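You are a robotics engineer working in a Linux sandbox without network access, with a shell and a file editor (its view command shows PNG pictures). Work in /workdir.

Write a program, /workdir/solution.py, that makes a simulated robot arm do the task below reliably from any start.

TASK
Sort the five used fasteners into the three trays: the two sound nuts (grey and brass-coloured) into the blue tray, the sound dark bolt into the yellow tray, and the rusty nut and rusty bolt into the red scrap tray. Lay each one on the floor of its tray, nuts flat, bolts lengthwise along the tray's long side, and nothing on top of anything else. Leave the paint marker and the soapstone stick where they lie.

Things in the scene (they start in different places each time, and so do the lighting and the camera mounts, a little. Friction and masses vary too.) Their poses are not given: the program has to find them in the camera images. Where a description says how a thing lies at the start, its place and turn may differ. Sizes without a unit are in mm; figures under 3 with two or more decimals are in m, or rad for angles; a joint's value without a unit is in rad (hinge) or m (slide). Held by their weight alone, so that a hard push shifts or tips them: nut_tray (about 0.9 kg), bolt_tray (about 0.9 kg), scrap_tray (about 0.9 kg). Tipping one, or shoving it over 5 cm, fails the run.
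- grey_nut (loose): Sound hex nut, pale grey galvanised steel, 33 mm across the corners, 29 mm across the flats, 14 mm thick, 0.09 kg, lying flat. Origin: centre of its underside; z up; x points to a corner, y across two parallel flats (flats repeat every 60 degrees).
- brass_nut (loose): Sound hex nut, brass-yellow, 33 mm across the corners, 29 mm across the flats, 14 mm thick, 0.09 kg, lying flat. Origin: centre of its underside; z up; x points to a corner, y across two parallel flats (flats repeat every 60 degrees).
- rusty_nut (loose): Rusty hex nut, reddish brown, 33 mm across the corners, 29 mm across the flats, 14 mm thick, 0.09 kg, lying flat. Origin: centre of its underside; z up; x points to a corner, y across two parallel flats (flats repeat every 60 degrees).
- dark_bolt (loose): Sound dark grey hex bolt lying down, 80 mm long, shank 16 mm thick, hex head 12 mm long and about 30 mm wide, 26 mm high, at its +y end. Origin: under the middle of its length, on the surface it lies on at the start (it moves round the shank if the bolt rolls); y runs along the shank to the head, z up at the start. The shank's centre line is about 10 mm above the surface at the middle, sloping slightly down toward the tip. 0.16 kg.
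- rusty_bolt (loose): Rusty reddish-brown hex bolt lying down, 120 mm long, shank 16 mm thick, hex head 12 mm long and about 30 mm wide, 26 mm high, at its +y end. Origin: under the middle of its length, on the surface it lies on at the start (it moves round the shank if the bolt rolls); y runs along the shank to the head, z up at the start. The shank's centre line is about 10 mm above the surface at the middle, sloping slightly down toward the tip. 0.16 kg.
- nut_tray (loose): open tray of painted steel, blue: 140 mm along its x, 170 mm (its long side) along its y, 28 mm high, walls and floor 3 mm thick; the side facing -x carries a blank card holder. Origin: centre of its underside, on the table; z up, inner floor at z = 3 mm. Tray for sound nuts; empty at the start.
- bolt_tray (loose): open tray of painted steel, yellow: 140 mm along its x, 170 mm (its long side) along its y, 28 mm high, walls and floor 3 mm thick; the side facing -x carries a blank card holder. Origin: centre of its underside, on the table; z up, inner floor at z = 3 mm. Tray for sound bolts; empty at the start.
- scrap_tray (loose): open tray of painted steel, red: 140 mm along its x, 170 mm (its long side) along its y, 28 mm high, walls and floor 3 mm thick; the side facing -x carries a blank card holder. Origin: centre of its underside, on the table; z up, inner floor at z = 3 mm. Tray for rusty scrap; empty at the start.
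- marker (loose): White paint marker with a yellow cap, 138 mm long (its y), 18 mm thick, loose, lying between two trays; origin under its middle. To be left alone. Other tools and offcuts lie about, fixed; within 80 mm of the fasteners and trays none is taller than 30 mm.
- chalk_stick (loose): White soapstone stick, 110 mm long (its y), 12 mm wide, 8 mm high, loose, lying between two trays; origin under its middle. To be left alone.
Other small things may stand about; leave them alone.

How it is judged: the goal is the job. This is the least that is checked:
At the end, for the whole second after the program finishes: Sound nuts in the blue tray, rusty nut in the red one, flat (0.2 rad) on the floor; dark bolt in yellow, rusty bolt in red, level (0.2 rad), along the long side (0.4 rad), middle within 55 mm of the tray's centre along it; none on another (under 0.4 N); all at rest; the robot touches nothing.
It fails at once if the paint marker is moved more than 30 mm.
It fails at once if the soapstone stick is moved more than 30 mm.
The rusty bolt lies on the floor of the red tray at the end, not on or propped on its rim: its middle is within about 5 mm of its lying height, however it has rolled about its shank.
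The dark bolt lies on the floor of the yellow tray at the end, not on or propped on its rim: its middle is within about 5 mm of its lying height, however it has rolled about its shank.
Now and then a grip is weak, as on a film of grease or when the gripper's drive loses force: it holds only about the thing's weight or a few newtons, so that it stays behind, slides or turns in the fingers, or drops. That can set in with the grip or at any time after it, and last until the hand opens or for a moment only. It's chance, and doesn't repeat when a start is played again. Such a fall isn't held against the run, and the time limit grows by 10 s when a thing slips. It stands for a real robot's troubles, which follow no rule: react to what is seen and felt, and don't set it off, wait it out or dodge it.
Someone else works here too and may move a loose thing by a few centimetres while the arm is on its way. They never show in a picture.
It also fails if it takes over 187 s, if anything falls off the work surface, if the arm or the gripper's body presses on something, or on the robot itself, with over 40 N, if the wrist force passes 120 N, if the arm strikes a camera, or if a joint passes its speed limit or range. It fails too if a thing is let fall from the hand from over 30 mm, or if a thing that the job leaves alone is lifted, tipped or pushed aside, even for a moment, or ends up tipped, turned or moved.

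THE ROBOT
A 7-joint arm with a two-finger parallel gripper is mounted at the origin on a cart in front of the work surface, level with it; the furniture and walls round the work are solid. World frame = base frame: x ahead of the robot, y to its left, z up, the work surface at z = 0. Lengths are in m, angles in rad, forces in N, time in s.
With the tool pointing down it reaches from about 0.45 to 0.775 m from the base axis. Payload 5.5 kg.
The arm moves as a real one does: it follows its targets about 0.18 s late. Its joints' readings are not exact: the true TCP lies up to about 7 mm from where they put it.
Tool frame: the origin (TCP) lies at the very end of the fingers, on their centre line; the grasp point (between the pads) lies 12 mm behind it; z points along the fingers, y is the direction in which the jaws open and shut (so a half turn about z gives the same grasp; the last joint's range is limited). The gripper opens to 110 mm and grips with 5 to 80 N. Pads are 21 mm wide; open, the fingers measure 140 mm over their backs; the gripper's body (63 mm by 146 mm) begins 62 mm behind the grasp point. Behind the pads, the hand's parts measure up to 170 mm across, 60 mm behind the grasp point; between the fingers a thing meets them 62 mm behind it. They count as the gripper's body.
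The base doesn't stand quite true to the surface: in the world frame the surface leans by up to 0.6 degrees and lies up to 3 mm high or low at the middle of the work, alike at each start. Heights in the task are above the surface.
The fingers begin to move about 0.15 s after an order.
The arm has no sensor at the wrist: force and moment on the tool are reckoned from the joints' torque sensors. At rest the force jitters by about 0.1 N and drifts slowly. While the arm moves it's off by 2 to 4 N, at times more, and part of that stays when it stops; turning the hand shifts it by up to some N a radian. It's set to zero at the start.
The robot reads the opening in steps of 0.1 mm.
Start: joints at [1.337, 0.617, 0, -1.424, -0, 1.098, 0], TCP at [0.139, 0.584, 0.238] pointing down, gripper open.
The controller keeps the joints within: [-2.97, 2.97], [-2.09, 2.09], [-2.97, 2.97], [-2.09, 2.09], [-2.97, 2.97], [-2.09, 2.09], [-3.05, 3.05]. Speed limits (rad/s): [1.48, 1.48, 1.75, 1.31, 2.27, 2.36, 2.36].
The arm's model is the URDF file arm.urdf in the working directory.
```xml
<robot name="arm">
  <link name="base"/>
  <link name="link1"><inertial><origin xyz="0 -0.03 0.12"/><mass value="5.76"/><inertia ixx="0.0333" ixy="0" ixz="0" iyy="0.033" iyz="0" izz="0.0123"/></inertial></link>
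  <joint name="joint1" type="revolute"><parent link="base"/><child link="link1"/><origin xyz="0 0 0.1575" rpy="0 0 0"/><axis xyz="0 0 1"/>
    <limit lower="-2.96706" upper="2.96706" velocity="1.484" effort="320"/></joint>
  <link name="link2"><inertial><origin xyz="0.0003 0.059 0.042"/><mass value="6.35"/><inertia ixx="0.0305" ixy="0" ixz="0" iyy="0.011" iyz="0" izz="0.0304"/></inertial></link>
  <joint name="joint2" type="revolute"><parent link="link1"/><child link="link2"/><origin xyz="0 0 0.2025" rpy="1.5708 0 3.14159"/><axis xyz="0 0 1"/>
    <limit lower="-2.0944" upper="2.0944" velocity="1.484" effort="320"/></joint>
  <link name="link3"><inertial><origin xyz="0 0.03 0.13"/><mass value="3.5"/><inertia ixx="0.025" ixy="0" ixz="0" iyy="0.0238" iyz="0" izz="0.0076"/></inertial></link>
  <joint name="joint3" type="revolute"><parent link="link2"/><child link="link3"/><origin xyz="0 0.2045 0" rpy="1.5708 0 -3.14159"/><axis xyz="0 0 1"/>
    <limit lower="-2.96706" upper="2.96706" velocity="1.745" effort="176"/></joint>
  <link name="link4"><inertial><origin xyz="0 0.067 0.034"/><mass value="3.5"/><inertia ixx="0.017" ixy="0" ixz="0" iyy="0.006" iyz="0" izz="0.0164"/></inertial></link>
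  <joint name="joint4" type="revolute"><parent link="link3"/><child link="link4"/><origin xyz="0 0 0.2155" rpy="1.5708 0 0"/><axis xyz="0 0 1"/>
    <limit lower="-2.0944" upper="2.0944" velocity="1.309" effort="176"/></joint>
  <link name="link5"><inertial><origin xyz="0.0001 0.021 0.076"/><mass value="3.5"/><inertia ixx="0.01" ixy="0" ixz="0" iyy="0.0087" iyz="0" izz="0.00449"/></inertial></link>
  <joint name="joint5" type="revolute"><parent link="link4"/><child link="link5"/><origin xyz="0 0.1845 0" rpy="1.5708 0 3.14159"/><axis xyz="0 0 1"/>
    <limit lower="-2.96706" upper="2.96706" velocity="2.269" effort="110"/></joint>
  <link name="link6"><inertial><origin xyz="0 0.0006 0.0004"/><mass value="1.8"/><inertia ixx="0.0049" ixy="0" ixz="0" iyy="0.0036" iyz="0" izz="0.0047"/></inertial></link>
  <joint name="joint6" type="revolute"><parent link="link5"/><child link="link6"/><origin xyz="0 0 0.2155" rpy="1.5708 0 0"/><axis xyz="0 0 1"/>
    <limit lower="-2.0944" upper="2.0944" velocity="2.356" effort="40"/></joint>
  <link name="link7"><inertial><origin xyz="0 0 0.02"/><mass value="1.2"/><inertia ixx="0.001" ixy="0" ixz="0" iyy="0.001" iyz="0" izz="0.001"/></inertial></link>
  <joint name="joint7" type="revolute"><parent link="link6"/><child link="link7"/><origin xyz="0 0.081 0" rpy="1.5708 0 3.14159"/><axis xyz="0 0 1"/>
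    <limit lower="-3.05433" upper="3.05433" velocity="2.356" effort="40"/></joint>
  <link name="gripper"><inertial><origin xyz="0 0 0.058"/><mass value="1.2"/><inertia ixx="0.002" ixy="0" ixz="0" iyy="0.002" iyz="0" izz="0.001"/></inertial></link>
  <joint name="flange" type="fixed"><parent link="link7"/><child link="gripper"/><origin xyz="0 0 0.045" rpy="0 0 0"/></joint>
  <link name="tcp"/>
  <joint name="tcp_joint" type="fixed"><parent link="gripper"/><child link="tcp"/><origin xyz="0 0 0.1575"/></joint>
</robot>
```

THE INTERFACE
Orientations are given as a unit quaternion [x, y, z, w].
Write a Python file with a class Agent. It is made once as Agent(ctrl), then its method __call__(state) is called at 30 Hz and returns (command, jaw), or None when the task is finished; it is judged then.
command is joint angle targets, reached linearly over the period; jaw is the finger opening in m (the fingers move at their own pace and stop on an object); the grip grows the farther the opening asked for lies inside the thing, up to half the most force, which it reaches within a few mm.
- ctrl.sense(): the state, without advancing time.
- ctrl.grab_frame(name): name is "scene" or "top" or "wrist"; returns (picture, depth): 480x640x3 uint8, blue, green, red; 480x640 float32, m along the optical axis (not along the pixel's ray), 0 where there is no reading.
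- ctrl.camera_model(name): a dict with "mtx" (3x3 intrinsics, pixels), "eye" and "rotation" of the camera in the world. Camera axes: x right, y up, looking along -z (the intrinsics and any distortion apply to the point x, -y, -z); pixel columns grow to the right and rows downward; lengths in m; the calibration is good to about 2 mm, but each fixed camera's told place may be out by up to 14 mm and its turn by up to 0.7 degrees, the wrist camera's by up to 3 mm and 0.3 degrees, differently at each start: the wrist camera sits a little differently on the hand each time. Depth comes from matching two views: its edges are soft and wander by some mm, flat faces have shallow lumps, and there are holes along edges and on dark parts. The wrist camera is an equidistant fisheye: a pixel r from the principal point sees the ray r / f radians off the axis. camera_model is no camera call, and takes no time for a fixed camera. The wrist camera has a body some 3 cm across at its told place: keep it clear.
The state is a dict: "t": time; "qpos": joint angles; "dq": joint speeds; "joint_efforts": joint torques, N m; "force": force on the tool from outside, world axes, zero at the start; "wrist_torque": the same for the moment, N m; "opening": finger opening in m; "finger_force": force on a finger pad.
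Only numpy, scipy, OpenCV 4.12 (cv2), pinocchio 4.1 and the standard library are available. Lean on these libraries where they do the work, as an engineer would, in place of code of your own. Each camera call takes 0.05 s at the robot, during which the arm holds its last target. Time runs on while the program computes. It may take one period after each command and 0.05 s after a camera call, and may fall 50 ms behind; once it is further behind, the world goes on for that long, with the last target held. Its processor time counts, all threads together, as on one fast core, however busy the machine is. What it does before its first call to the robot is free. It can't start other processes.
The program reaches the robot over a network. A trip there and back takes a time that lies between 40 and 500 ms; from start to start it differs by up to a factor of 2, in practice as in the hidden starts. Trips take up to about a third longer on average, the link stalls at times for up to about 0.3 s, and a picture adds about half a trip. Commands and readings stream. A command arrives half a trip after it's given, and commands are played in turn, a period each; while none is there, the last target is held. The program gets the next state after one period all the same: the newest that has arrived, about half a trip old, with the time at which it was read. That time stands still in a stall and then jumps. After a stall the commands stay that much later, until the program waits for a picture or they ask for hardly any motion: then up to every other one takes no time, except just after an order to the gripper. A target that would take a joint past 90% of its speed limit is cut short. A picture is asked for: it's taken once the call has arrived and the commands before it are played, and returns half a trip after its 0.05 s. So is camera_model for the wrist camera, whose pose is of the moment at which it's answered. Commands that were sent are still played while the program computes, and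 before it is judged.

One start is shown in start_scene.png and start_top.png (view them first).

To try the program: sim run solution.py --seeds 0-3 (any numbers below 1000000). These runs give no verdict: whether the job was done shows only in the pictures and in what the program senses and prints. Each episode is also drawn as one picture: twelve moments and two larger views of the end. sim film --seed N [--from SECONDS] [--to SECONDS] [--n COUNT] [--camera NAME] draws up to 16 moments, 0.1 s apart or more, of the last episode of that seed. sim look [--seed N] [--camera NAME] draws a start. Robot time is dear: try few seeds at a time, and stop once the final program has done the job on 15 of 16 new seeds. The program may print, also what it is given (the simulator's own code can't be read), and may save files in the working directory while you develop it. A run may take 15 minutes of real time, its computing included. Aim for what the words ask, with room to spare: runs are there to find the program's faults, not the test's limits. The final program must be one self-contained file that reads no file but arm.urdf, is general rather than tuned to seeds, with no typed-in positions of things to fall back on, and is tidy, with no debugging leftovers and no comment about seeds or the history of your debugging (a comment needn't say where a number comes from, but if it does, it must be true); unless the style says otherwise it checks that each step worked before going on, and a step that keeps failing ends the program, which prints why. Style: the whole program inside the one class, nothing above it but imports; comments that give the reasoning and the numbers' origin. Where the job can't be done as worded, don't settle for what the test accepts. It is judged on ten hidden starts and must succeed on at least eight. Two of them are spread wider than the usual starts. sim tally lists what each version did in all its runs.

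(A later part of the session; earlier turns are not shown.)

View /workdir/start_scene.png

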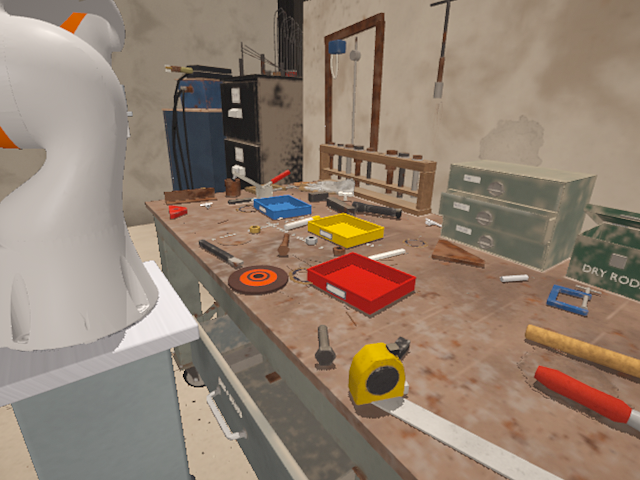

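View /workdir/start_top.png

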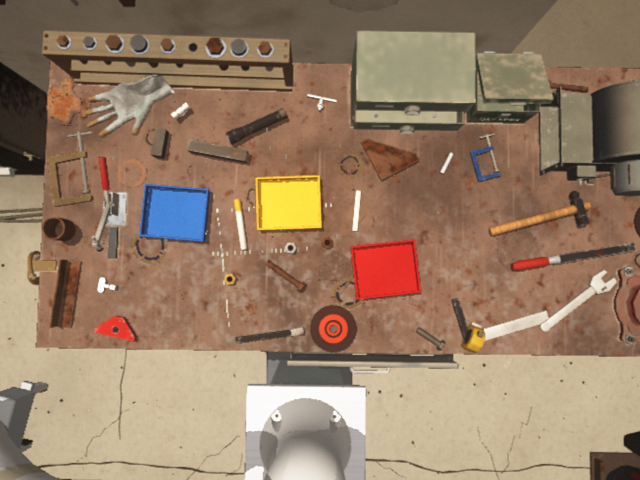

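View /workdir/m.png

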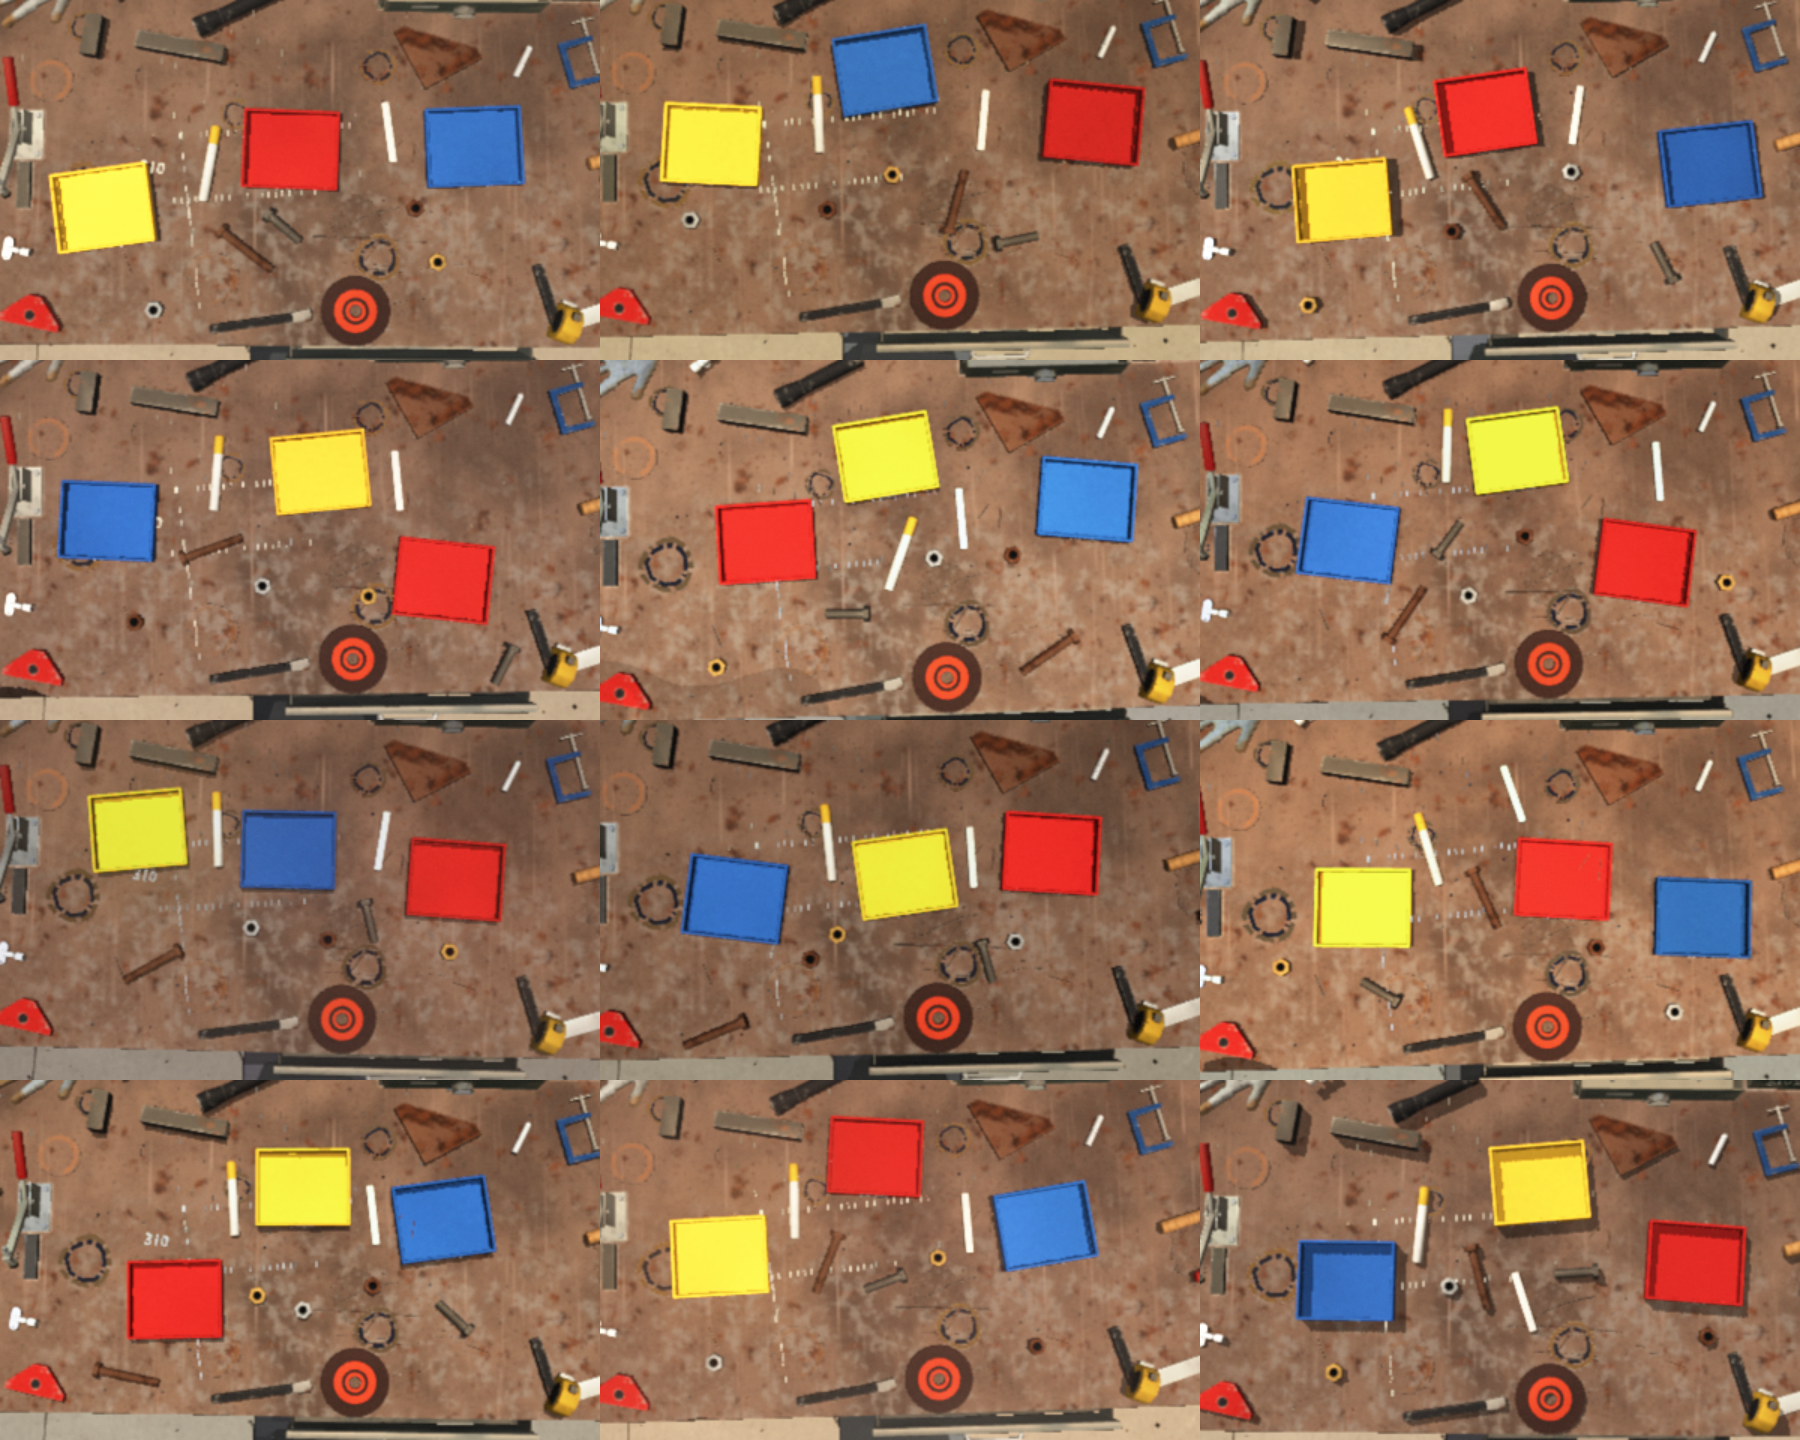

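```bash
cd /workdir; sed -i 's/cv2.MORPH_OPEN, np.ones((2, 2)))/cv2.MORPH_OPEN, np.ones((3, 3)))/' solution.py
cat >> dev/off_top.py <<'E'
for i,k in enumerate(ks):
    d=pickle.load(open(f'data/p2_{k}.pkl','rb'));a=Agent(C(d));mv=a.make_view;V=[]
    a.make_view=lambda *x:(V.append(mv(*x)),V[-1])[1]
    list(a.survey());v=V[0];hsv=cv2.cvtColor(v.picture,cv2.COLOR_BGR2HSV).astype(int);hsv[...,0][hsv[...,0]>150]-=180
    print(i,[(n,np.percentile(hsv[v.valid][a.wall_distance(t,v.cloud[v.valid])<-.002][:,:2],[2,50,98],axis=0).T.astype(int).tolist()) for n,t in a.trays.items()])
E
python3 dev/off_top.py; wc -l solution.py
```

View /workdir/m.png

```text
0
   rusty bolt [('[0.42  0.133]', 0.95, '[ 11 145 111]'), ('[ 0.486 -0.583]', 0.59, '[  2 205 193]'), ('[ 0.488 -0.627]', 0.59, '[  2 200 186]')]
   dark bolt [('[0.462 0.065]', 0.95, '[ 17  72 106]'), ('[0.284 0.155]', 0.76, '[17 40 57]'), ('[0.298 0.055]', 0.76, '[14 53 63]')]
   rusty nut [('[ 0.496 -0.175]', 0.93, '[ 10 159 114]'), ('[ 0.578 -0.499]', 0.79, '[ 13 149 166]'), ('[ 0.482 -0.555]', 0.74, '[  3 188 140]')]
   grey nut [('[0.312 0.297]', 0.95, '[ 18  37 178]'), ('[0.48  0.085]', 0.71, '[ 14  85 105]'), ('[ 0.378 -0.397]', 0.68, '[15 60 68]')]
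   brass nut [('[ 0.394 -0.211]', 0.94, '[ 17 147 185]'), ('[0.632 0.187]', 0.7, '[ 21 187 231]'), ('[ 0.582 -0.529]', 0.57, '[ 15 156 194]')]
3.9004948139190674 {'blue': array([ 0.605, -0.279,  0.03 ]), 'yellow': array([0.497, 0.386, 0.124]), 'red': array([ 0.601,  0.05 , -0.049])} 2317
1
   rusty bolt [('[ 0.462 -0.075]', 0.88, '[ 10 153 107]'), ('[ 0.486 -0.637]', 0.58, '[  2 203 185]'), ('[ 0.738 -0.223]', 0.58, '[ 10 179 107]')]
   dark bolt [('[ 0.392 -0.183]', 0.98, '[ 16  88 102]'), ('[0.6   0.171]', 0.76, '[ 23  34 246]'), ('[ 0.34  -0.391]', 0.74, '[16 56 50]')]
   rusty nut [('[0.452 0.159]', 0.98, '[ 10 154 101]'), ('[ 0.562 -0.483]', 0.73, '[ 14 155 151]'), ('[ 0.42  -0.063]', 0.72, '[ 12 147 111]')]
   grey nut [('[0.44  0.403]', 0.83, '[ 19  47 186]'), ('[ 0.386 -0.155]', 0.79, '[15 92 83]'), ('[0.494 0.553]', 0.64, '[ 18  78 101]')]
   brass nut [('[0.516 0.041]', 0.97, '[ 17 161 182]'), ('[0.682 0.175]', 0.64, '[ 21 192 239]'), ('[ 0.594 -0.587]', 0.58, '[ 15 167 186]')]
3.781815528869629 {'blue': array([0.701, 0.049, 0.149]), 'yellow': array([ 0.574,  0.361, -0.058]), 'red': array([ 0.601, -0.324, -0.124])} 2720
2
   rusty bolt [('[0.496 0.05 ]', 0.92, '[ 11 153 113]'), ('[ 0.76  -0.242]', 0.57, '[ 10 175 108]'), ('[ 0.498 -0.622]', 0.56, '[  2 205 192]')]
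   dark bolt [('[ 0.372 -0.272]', 0.97, '[ 16  80 112]'), ('[0.582 0.16 ]', 0.75, '[ 21  20 250]'), ('[0.302 0.058]', 0.75, '[13 54 57]')]
   rusty nut [('[0.444 0.116]', 0.98, '[ 11 153 120]'), ('[0.538 0.078]', 0.8, '[ 11 138 118]'), ('[ 0.488 -0.56 ]', 0.69, '[  3 202 177]')]
   grey nut [('[ 0.542 -0.108]', 0.97, '[ 17  41 187]'), ('[ 0.348 -0.286]', 0.77, '[16 81 98]'), ('[ 0.394 -0.26 ]', 0.7, '[ 15  90 122]')]
   brass nut [('[0.312 0.378]', 0.87, '[ 17 157 190]'), ('[ 0.582 -0.5  ]', 0.76, '[ 15 159 184]'), ('[ 0.59 -0.53]', 0.58, '[ 15 161 211]')]
3.77038836479187 {'blue': array([ 0.55 , -0.359,  0.074]), 'yellow': array([0.502, 0.302, 0.05 ]), 'red': array([0.657, 0.045, 0.113])} 2185
3
   rusty bolt [('[0.509 0.179]', 0.92, '[ 10 144 108]'), ('[ 0.485 -0.619]', 0.56, '[  2 202 189]'), ('[ 0.745 -0.249]', 0.54, '[  9 172 110]')]
   dark bolt [('[ 0.289 -0.353]', 0.94, '[ 16  71 104]'), ('[0.677 0.165]', 0.8, '[ 16  59 246]'), ('[0.619 0.167]', 0.77, '[ 19  18 245]')]
   rusty nut [('[0.377 0.319]', 0.93, '[ 10 161 109]'), ('[0.491 0.227]', 0.77, '[ 11 137 117]'), ('[ 0.575 -0.513]', 0.75, '[ 14 152 164]')]
   grey nut [('[0.437 0.085]', 0.83, '[ 17  35 168]'), ('[ 0.313 -0.367]', 0.76, '[ 13  79 100]'), ('[ 0.373 -0.413]', 0.72, '[14 45 63]')]
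   brass nut [('[ 0.421 -0.109]', 0.95, '[ 17 156 195]'), ('[0.705 0.163]', 0.69, '[ 19 176 206]'), ('[0.463 0.693]', 0.61, '[ 15 149 166]')]
3.5022292137145996 {'blue': array([ 0.563,  0.364, -0.043]), 'yellow': array([ 0.647, -0.026,  0.089]), 'red': array([ 0.446, -0.246, -0.123])} 2273
4
   rusty bolt [('[ 0.33  -0.248]', 0.96, '[ 11 151 123]'), ('[ 0.478 -0.64 ]', 0.64, '[  2 202 213]'), ('[ 0.474 -0.602]', 0.6, '[  2 207 217]')]
   dark bolt [('[0.416 0.112]', 0.95, '[ 17  79 120]'), ('[0.496 0.022]', 0.77, '[ 37   9 250]'), ('[0.548 0.002]', 0.76, '[ 24  64 248]')]
   rusty nut [('[ 0.506 -0.188]', 0.97, '[ 11 157 114]'), ('[ 0.358 -0.292]', 0.82, '[ 11 151 105]'), ('[ 0.558 -0.494]', 0.76, '[ 13 148 150]')]
   grey nut [('[ 0.508 -0.048]', 0.94, '[ 18  30 215]'), ('[0.416 0.084]', 0.76, '[ 17  74 110]'), ('[ 0.36  -0.392]', 0.71, '[14 67 72]')]
   brass nut [('[0.328 0.348]', 0.96, '[ 19 157 233]'), ('[ 0.568 -0.008]', 0.69, '[ 20 186 228]'), ('[ 0.586 -0.596]', 0.6, '[ 15 162 197]')]
3.4278881549835205 {'blue': array([ 0.604, -0.326, -0.129]), 'yellow': array([0.694, 0.034, 0.121]), 'red': array([0.548, 0.254, 0.036])} 2593
5
   rusty bolt [('[0.398 0.196]', 0.98, '[ 10 156 116]'), ('[ 0.488 -0.632]', 0.6, '[  2 206 210]'), ('[ 0.486 -0.606]', 0.56, '[  2 210 208]')]
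   dark bolt [('[0.538 0.114]', 0.94, '[ 16  90 113]'), ('[0.74 0.11]', 0.82, '[ 22  59 243]'), ('[0.684 0.112]', 0.8, '[ 35  12 246]')]
   rusty nut [('[ 0.538 -0.028]', 0.98, '[  9 169 110]'), ('[0.516 0.132]', 0.82, '[ 11 106 113]'), ('[0.358 0.226]', 0.79, '[ 10 148 126]')]
   grey nut [('[0.43 0.08]', 0.89, '[ 12  66 169]'), ('[ 0.492 -0.676]', 0.64, '[ 16  57 151]'), ('[0.658 0.114]', 0.63, '[ 19  52 220]')]
   brass nut [('[ 0.444 -0.402]', 0.96, '[ 18 159 222]'), ('[0.764 0.108]', 0.67, '[ 20 189 225]'), ('[ 0.588 -0.574]', 0.58, '[ 15 168 197]')]
3.598568916320801 {'blue': array([ 0.539,  0.294, -0.144]), 'yellow': array([ 0.696, -0.019,  0.099]), 'red': array([ 0.484, -0.247, -0.159])} 2257
6
   rusty bolt [('[0.395 0.273]', 0.97, '[ 11 143 102]'), ('[ 0.585 -0.545]', 0.64, '[ 14 159 188]'), ('[ 0.579 -0.527]', 0.61, '[ 14 160 187]')]
   dark bolt [('[ 0.485 -0.121]', 0.91, '[13 75 99]'), ('[0.673 0.165]', 0.78, '[ 14  59 231]'), ('[0.621 0.161]', 0.76, '[ 30  14 231]')]
   rusty nut [('[ 0.449 -0.047]', 0.97, '[  9 153 105]'), ('[0.419 0.231]', 0.78, '[ 12 125  90]'), ('[ 0.573 -0.505]', 0.76, '[ 12 146 133]')]
   grey nut [('[0.465 0.093]', 0.9, '[ 14  25 174]'), ('[ 0.509 -0.111]', 0.7, '[13 76 87]'), ('[ 0.373 -0.405]', 0.7, '[11 78 69]')]
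   brass nut [('[ 0.431 -0.269]', 0.94, '[ 17 161 197]'), ('[0.457 0.697]', 0.66, '[ 16 137 115]'), ('[0.697 0.167]', 0.59, '[ 21 193 226]')]
4.05616021156311 {'blue': array([0.611, 0.031, 0.   ]), 'yellow': array([0.639, 0.307, 0.123]), 'red': array([ 0.563, -0.275, -0.044])} 2321
7
   rusty bolt [('[0.287 0.325]', 0.97, '[ 10 151  96]'), ('[ 0.749 -0.239]', 0.54, '[  9 176  97]'), ('[ 0.487 -0.589]', 0.54, '[  2 209 166]')]
   dark bolt [('[ 0.411 -0.157]', 0.98, '[17 75 85]'), ('[0.597 0.119]', 0.77, '[ 23  25 238]'), ('[0.297 0.049]', 0.77, '[15 53 48]')]
   rusty nut [('[0.417 0.157]', 0.9, '[ 10 168 100]'), ('[0.305 0.281]', 0.79, '[ 10 150  95]'), ('[ 0.579 -0.503]', 0.76, '[ 14 161 163]')]
   grey nut [('[ 0.443 -0.213]', 0.94, '[ 18  33 171]'), ('[ 0.439 -0.151]', 0.78, '[13 86 80]'), ('[ 0.377 -0.405]', 0.67, '[17 64 56]')]
   brass nut [('[0.459 0.107]', 0.98, '[ 18 161 185]'), ('[0.679 0.129]', 0.66, '[ 20 200 221]'), ('[0.461 0.699]', 0.61, '[ 16 138 122]')]
4.004208564758301 {'blue': array([ 0.526,  0.287, -0.124]), 'yellow': array([ 0.567, -0.014,  0.133]), 'red': array([ 0.602, -0.277, -0.063])} 2344
8
   rusty bolt [('[0.541 0.032]', 0.97, '[ 10 160 123]'), ('[ 0.483 -0.614]', 0.63, '[  2 210 220]'), ('[ 0.745 -0.248]', 0.51, '[  9 184 125]')]
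   dark bolt [('[0.375 0.226]', 0.96, '[ 16  94 125]'), ('[0.607 0.126]', 0.77, '[ 34  17 249]'), ('[0.667 0.142]', 0.75, '[ 25  65 247]')]
   rusty nut [('[ 0.447 -0.168]', 0.93, '[ 10 172 126]'), ('[0.585 0.052]', 0.76, '[ 11 150 119]'), ('[ 0.573 -0.506]', 0.73, '[ 14 152 161]')]
   grey nut [('[ 0.325 -0.302]', 0.98, '[ 17  53 173]'), ('[ 0.371 -0.406]', 0.65, '[11 80 70]'), ('[0.581 0.12 ]', 0.63, '[ 27  34 242]')]
   brass nut [('[0.427 0.404]', 0.9, '[ 19 162 237]'), ('[0.361 0.2  ]', 0.77, '[ 16 104  91]'), ('[0.689 0.15 ]', 0.73, '[ 22 188 241]')]
4.3110222816467285 {'blue': array([ 0.492, -0.363, -0.058]), 'yellow': array([ 0.529,  0.253, -0.032]), 'red': array([ 0.57 , -0.112, -0.104])} 2288
9
   rusty bolt [('[0.326 0.358]', 0.94, '[ 11 153 113]'), ('[ 0.502 -0.622]', 0.64, '[  2 207 202]'), ('[ 0.498 -0.604]', 0.61, '[  2 208 202]')]
   dark bolt [('[ 0.436 -0.24 ]', 0.91, '[ 18  80 102]'), ('[0.294 0.158]', 0.81, '[15 55 56]'), ('[0.684 0.168]', 0.8, '[ 17  59 249]')]
   rusty nut [('[ 0.494 -0.092]', 0.91, '[  9 168 117]'), ('[0.338 0.406]', 0.84, '[ 11 141 101]'), ('[ 0.586 -0.492]', 0.76, '[ 14 154 144]')]
   grey nut [('[0.448 0.034]', 0.92, '[ 18  33 200]'), ('[ 0.42  -0.262]', 0.79, '[ 14  84 100]'), ('[ 0.386 -0.394]', 0.7, '[15 55 65]')]
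   brass nut [('[0.476 0.118]', 0.97, '[ 18 162 224]'), ('[0.706 0.166]', 0.67, '[ 22 191 242]'), ('[ 0.594 -0.524]', 0.58, '[ 15 163 203]')]
3.803534507751465 {'blue': array([ 0.616, -0.221,  0.132]), 'yellow': array([0.675, 0.036, 0.001]), 'red': array([0.467, 0.266, 0.043])} 2076
10
   rusty bolt [('[0.522 0.137]', 0.93, '[ 10 148 124]'), ('[ 0.492 -0.635]', 0.61, '[  2 200 198]'), ('[ 0.49  -0.615]', 0.59, '[  2 205 203]')]
   dark bolt [('[0.486 0.033]', 0.96, '[ 14  83 113]'), ('[0.664 0.195]', 0.76, '[ 19  37 250]'), ('[0.61  0.197]', 0.76, '[ 19  23 249]')]
   rusty nut [('[ 0.354 -0.241]', 0.98, '[ 10 146 110]'), ('[ 0.572 -0.497]', 0.76, '[ 14 158 189]'), ('[0.568 0.119]', 0.75, '[ 10 140 126]')]
   grey nut [('[0.348 0.349]', 0.98, '[ 15  41 193]'), ('[ 0.37  -0.395]', 0.75, '[ 9 69 70]'), ('[0.478 0.053]', 0.62, '[ 14  89 106]')]
   brass nut [('[ 0.526 -0.063]', 0.97, '[ 15 146 170]'), ('[0.69  0.195]', 0.64, '[ 22 187 244]'), ('[ 0.58  -0.527]', 0.59, '[ 15 159 202]')]
4.141119003295898 {'blue': array([ 0.579, -0.266,  0.133]), 'yellow': array([0.539, 0.331, 0.033]), 'red': array([ 0.717,  0.042, -0.069])} 2331
11
   rusty bolt [('[0.506 0.06 ]', 0.94, '[ 10 148 107]'), ('[ 0.478 -0.64 ]', 0.64, '[  2 201 183]'), ('[ 0.73  -0.244]', 0.61, '[ 10 172  98]')]
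   dark bolt [('[ 0.514 -0.118]', 0.98, '[ 16  75 106]'), ('[0.59  0.168]', 0.75, '[ 21  16 250]'), ('[0.564 0.168]', 0.74, '[ 20  26 243]')]
   rusty nut [('[ 0.402 -0.352]', 0.95, '[  9 165 105]'), ('[ 0.56  -0.502]', 0.77, '[ 14 155 193]'), ('[0.554 0.074]', 0.76, '[ 12 130 112]')]
   grey nut [('[0.486 0.114]', 0.92, '[ 14  37 172]'), ('[ 0.516 -0.146]', 0.75, '[13 83 98]'), ('[ 0.36 -0.4 ]', 0.66, '[14 52 64]')]
   brass nut [('[0.33  0.316]', 0.96, '[ 18 157 203]'), ('[0.656 0.164]', 0.59, '[ 19 182 226]'), ('[ 0.586 -0.598]', 0.59, '[ 15 160 190]')]
4.042028903961182 {'blue': array([ 0.495,  0.296, -0.01 ]), 'yellow': array([ 0.675, -0.048,  0.09 ]), 'red': array([ 0.533, -0.327, -0.078])} 2740
0 [('blue', [[107, 108, 108], [175, 178, 182]]), ('yellow', [[20, 29, 30], [168, 170, 208]]), ('red', [[1, 1, 2], [207, 210, 215]])]
1 [('blue', [[106, 107, 108], [170, 174, 180]]), ('yellow', [[20, 28, 29], [182, 185, 211]]), ('red', [[1, 1, 2], [210, 215, 219]])]
2 [('blue', [[108, 108, 109], [176, 181, 185]]), ('yellow', [[16, 27, 27], [151, 188, 211]]), ('red', [[1, 1, 2], [208, 211, 220]])]
3 [('blue', [[108, 108, 109], [178, 182, 187]]), ('yellow', [[19, 27, 28], [180, 184, 208]]), ('red', [[1, 1, 1], [205, 208, 214]])]
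4 [('blue', [[105, 106, 107], [174, 178, 186]]), ('yellow', [[21, 30, 31], [177, 180, 210]]), ('red', [[1, 1, 2], [204, 207, 221]])]
5 [('blue', [[107, 107, 108], [176, 179, 187]]), ('yellow', [[24, 31, 31], [180, 182, 207]]), ('red', [[1, 1, 1], [210, 213, 221]])]
6 [('blue', [[109, 109, 111], [144, 170, 174]]), ('yellow', [[21, 30, 30], [184, 188, 204]]), ('red', [[1, 1, 2], [205, 211, 214]])]
7 [('blue', [[107, 108, 109], [180, 183, 189]]), ('yellow', [[22, 29, 30], [187, 190, 209]]), ('red', [[0, 1, 1], [211, 214, 221]])]
8 [('blue', [[106, 106, 107], [174, 178, 184]]), ('yellow', [[20, 31, 31], [174, 176, 211]]), ('red', [[1, 2, 2], [205, 209, 218]])]
9 [('blue', [[107, 107, 109], [179, 183, 189]]), ('yellow', [[20, 29, 30], [179, 183, 211]]), ('red', [[1, 1, 1], [210, 213, 220]])]
10 [('blue', [[107, 107, 108], [170, 175, 181]]), ('yellow', [[22, 28, 29], [172, 177, 199]]), ('red', [[1, 1, 2], [206, 210, 214]])]
11 [('blue', [[107, 108, 109], [175, 179, 185]]), ('yellow', [[20, 27, 27], [186, 189, 210]]), ('red', [[0, 1, 1], [209, 213, 218]])]
842 solution.py
```

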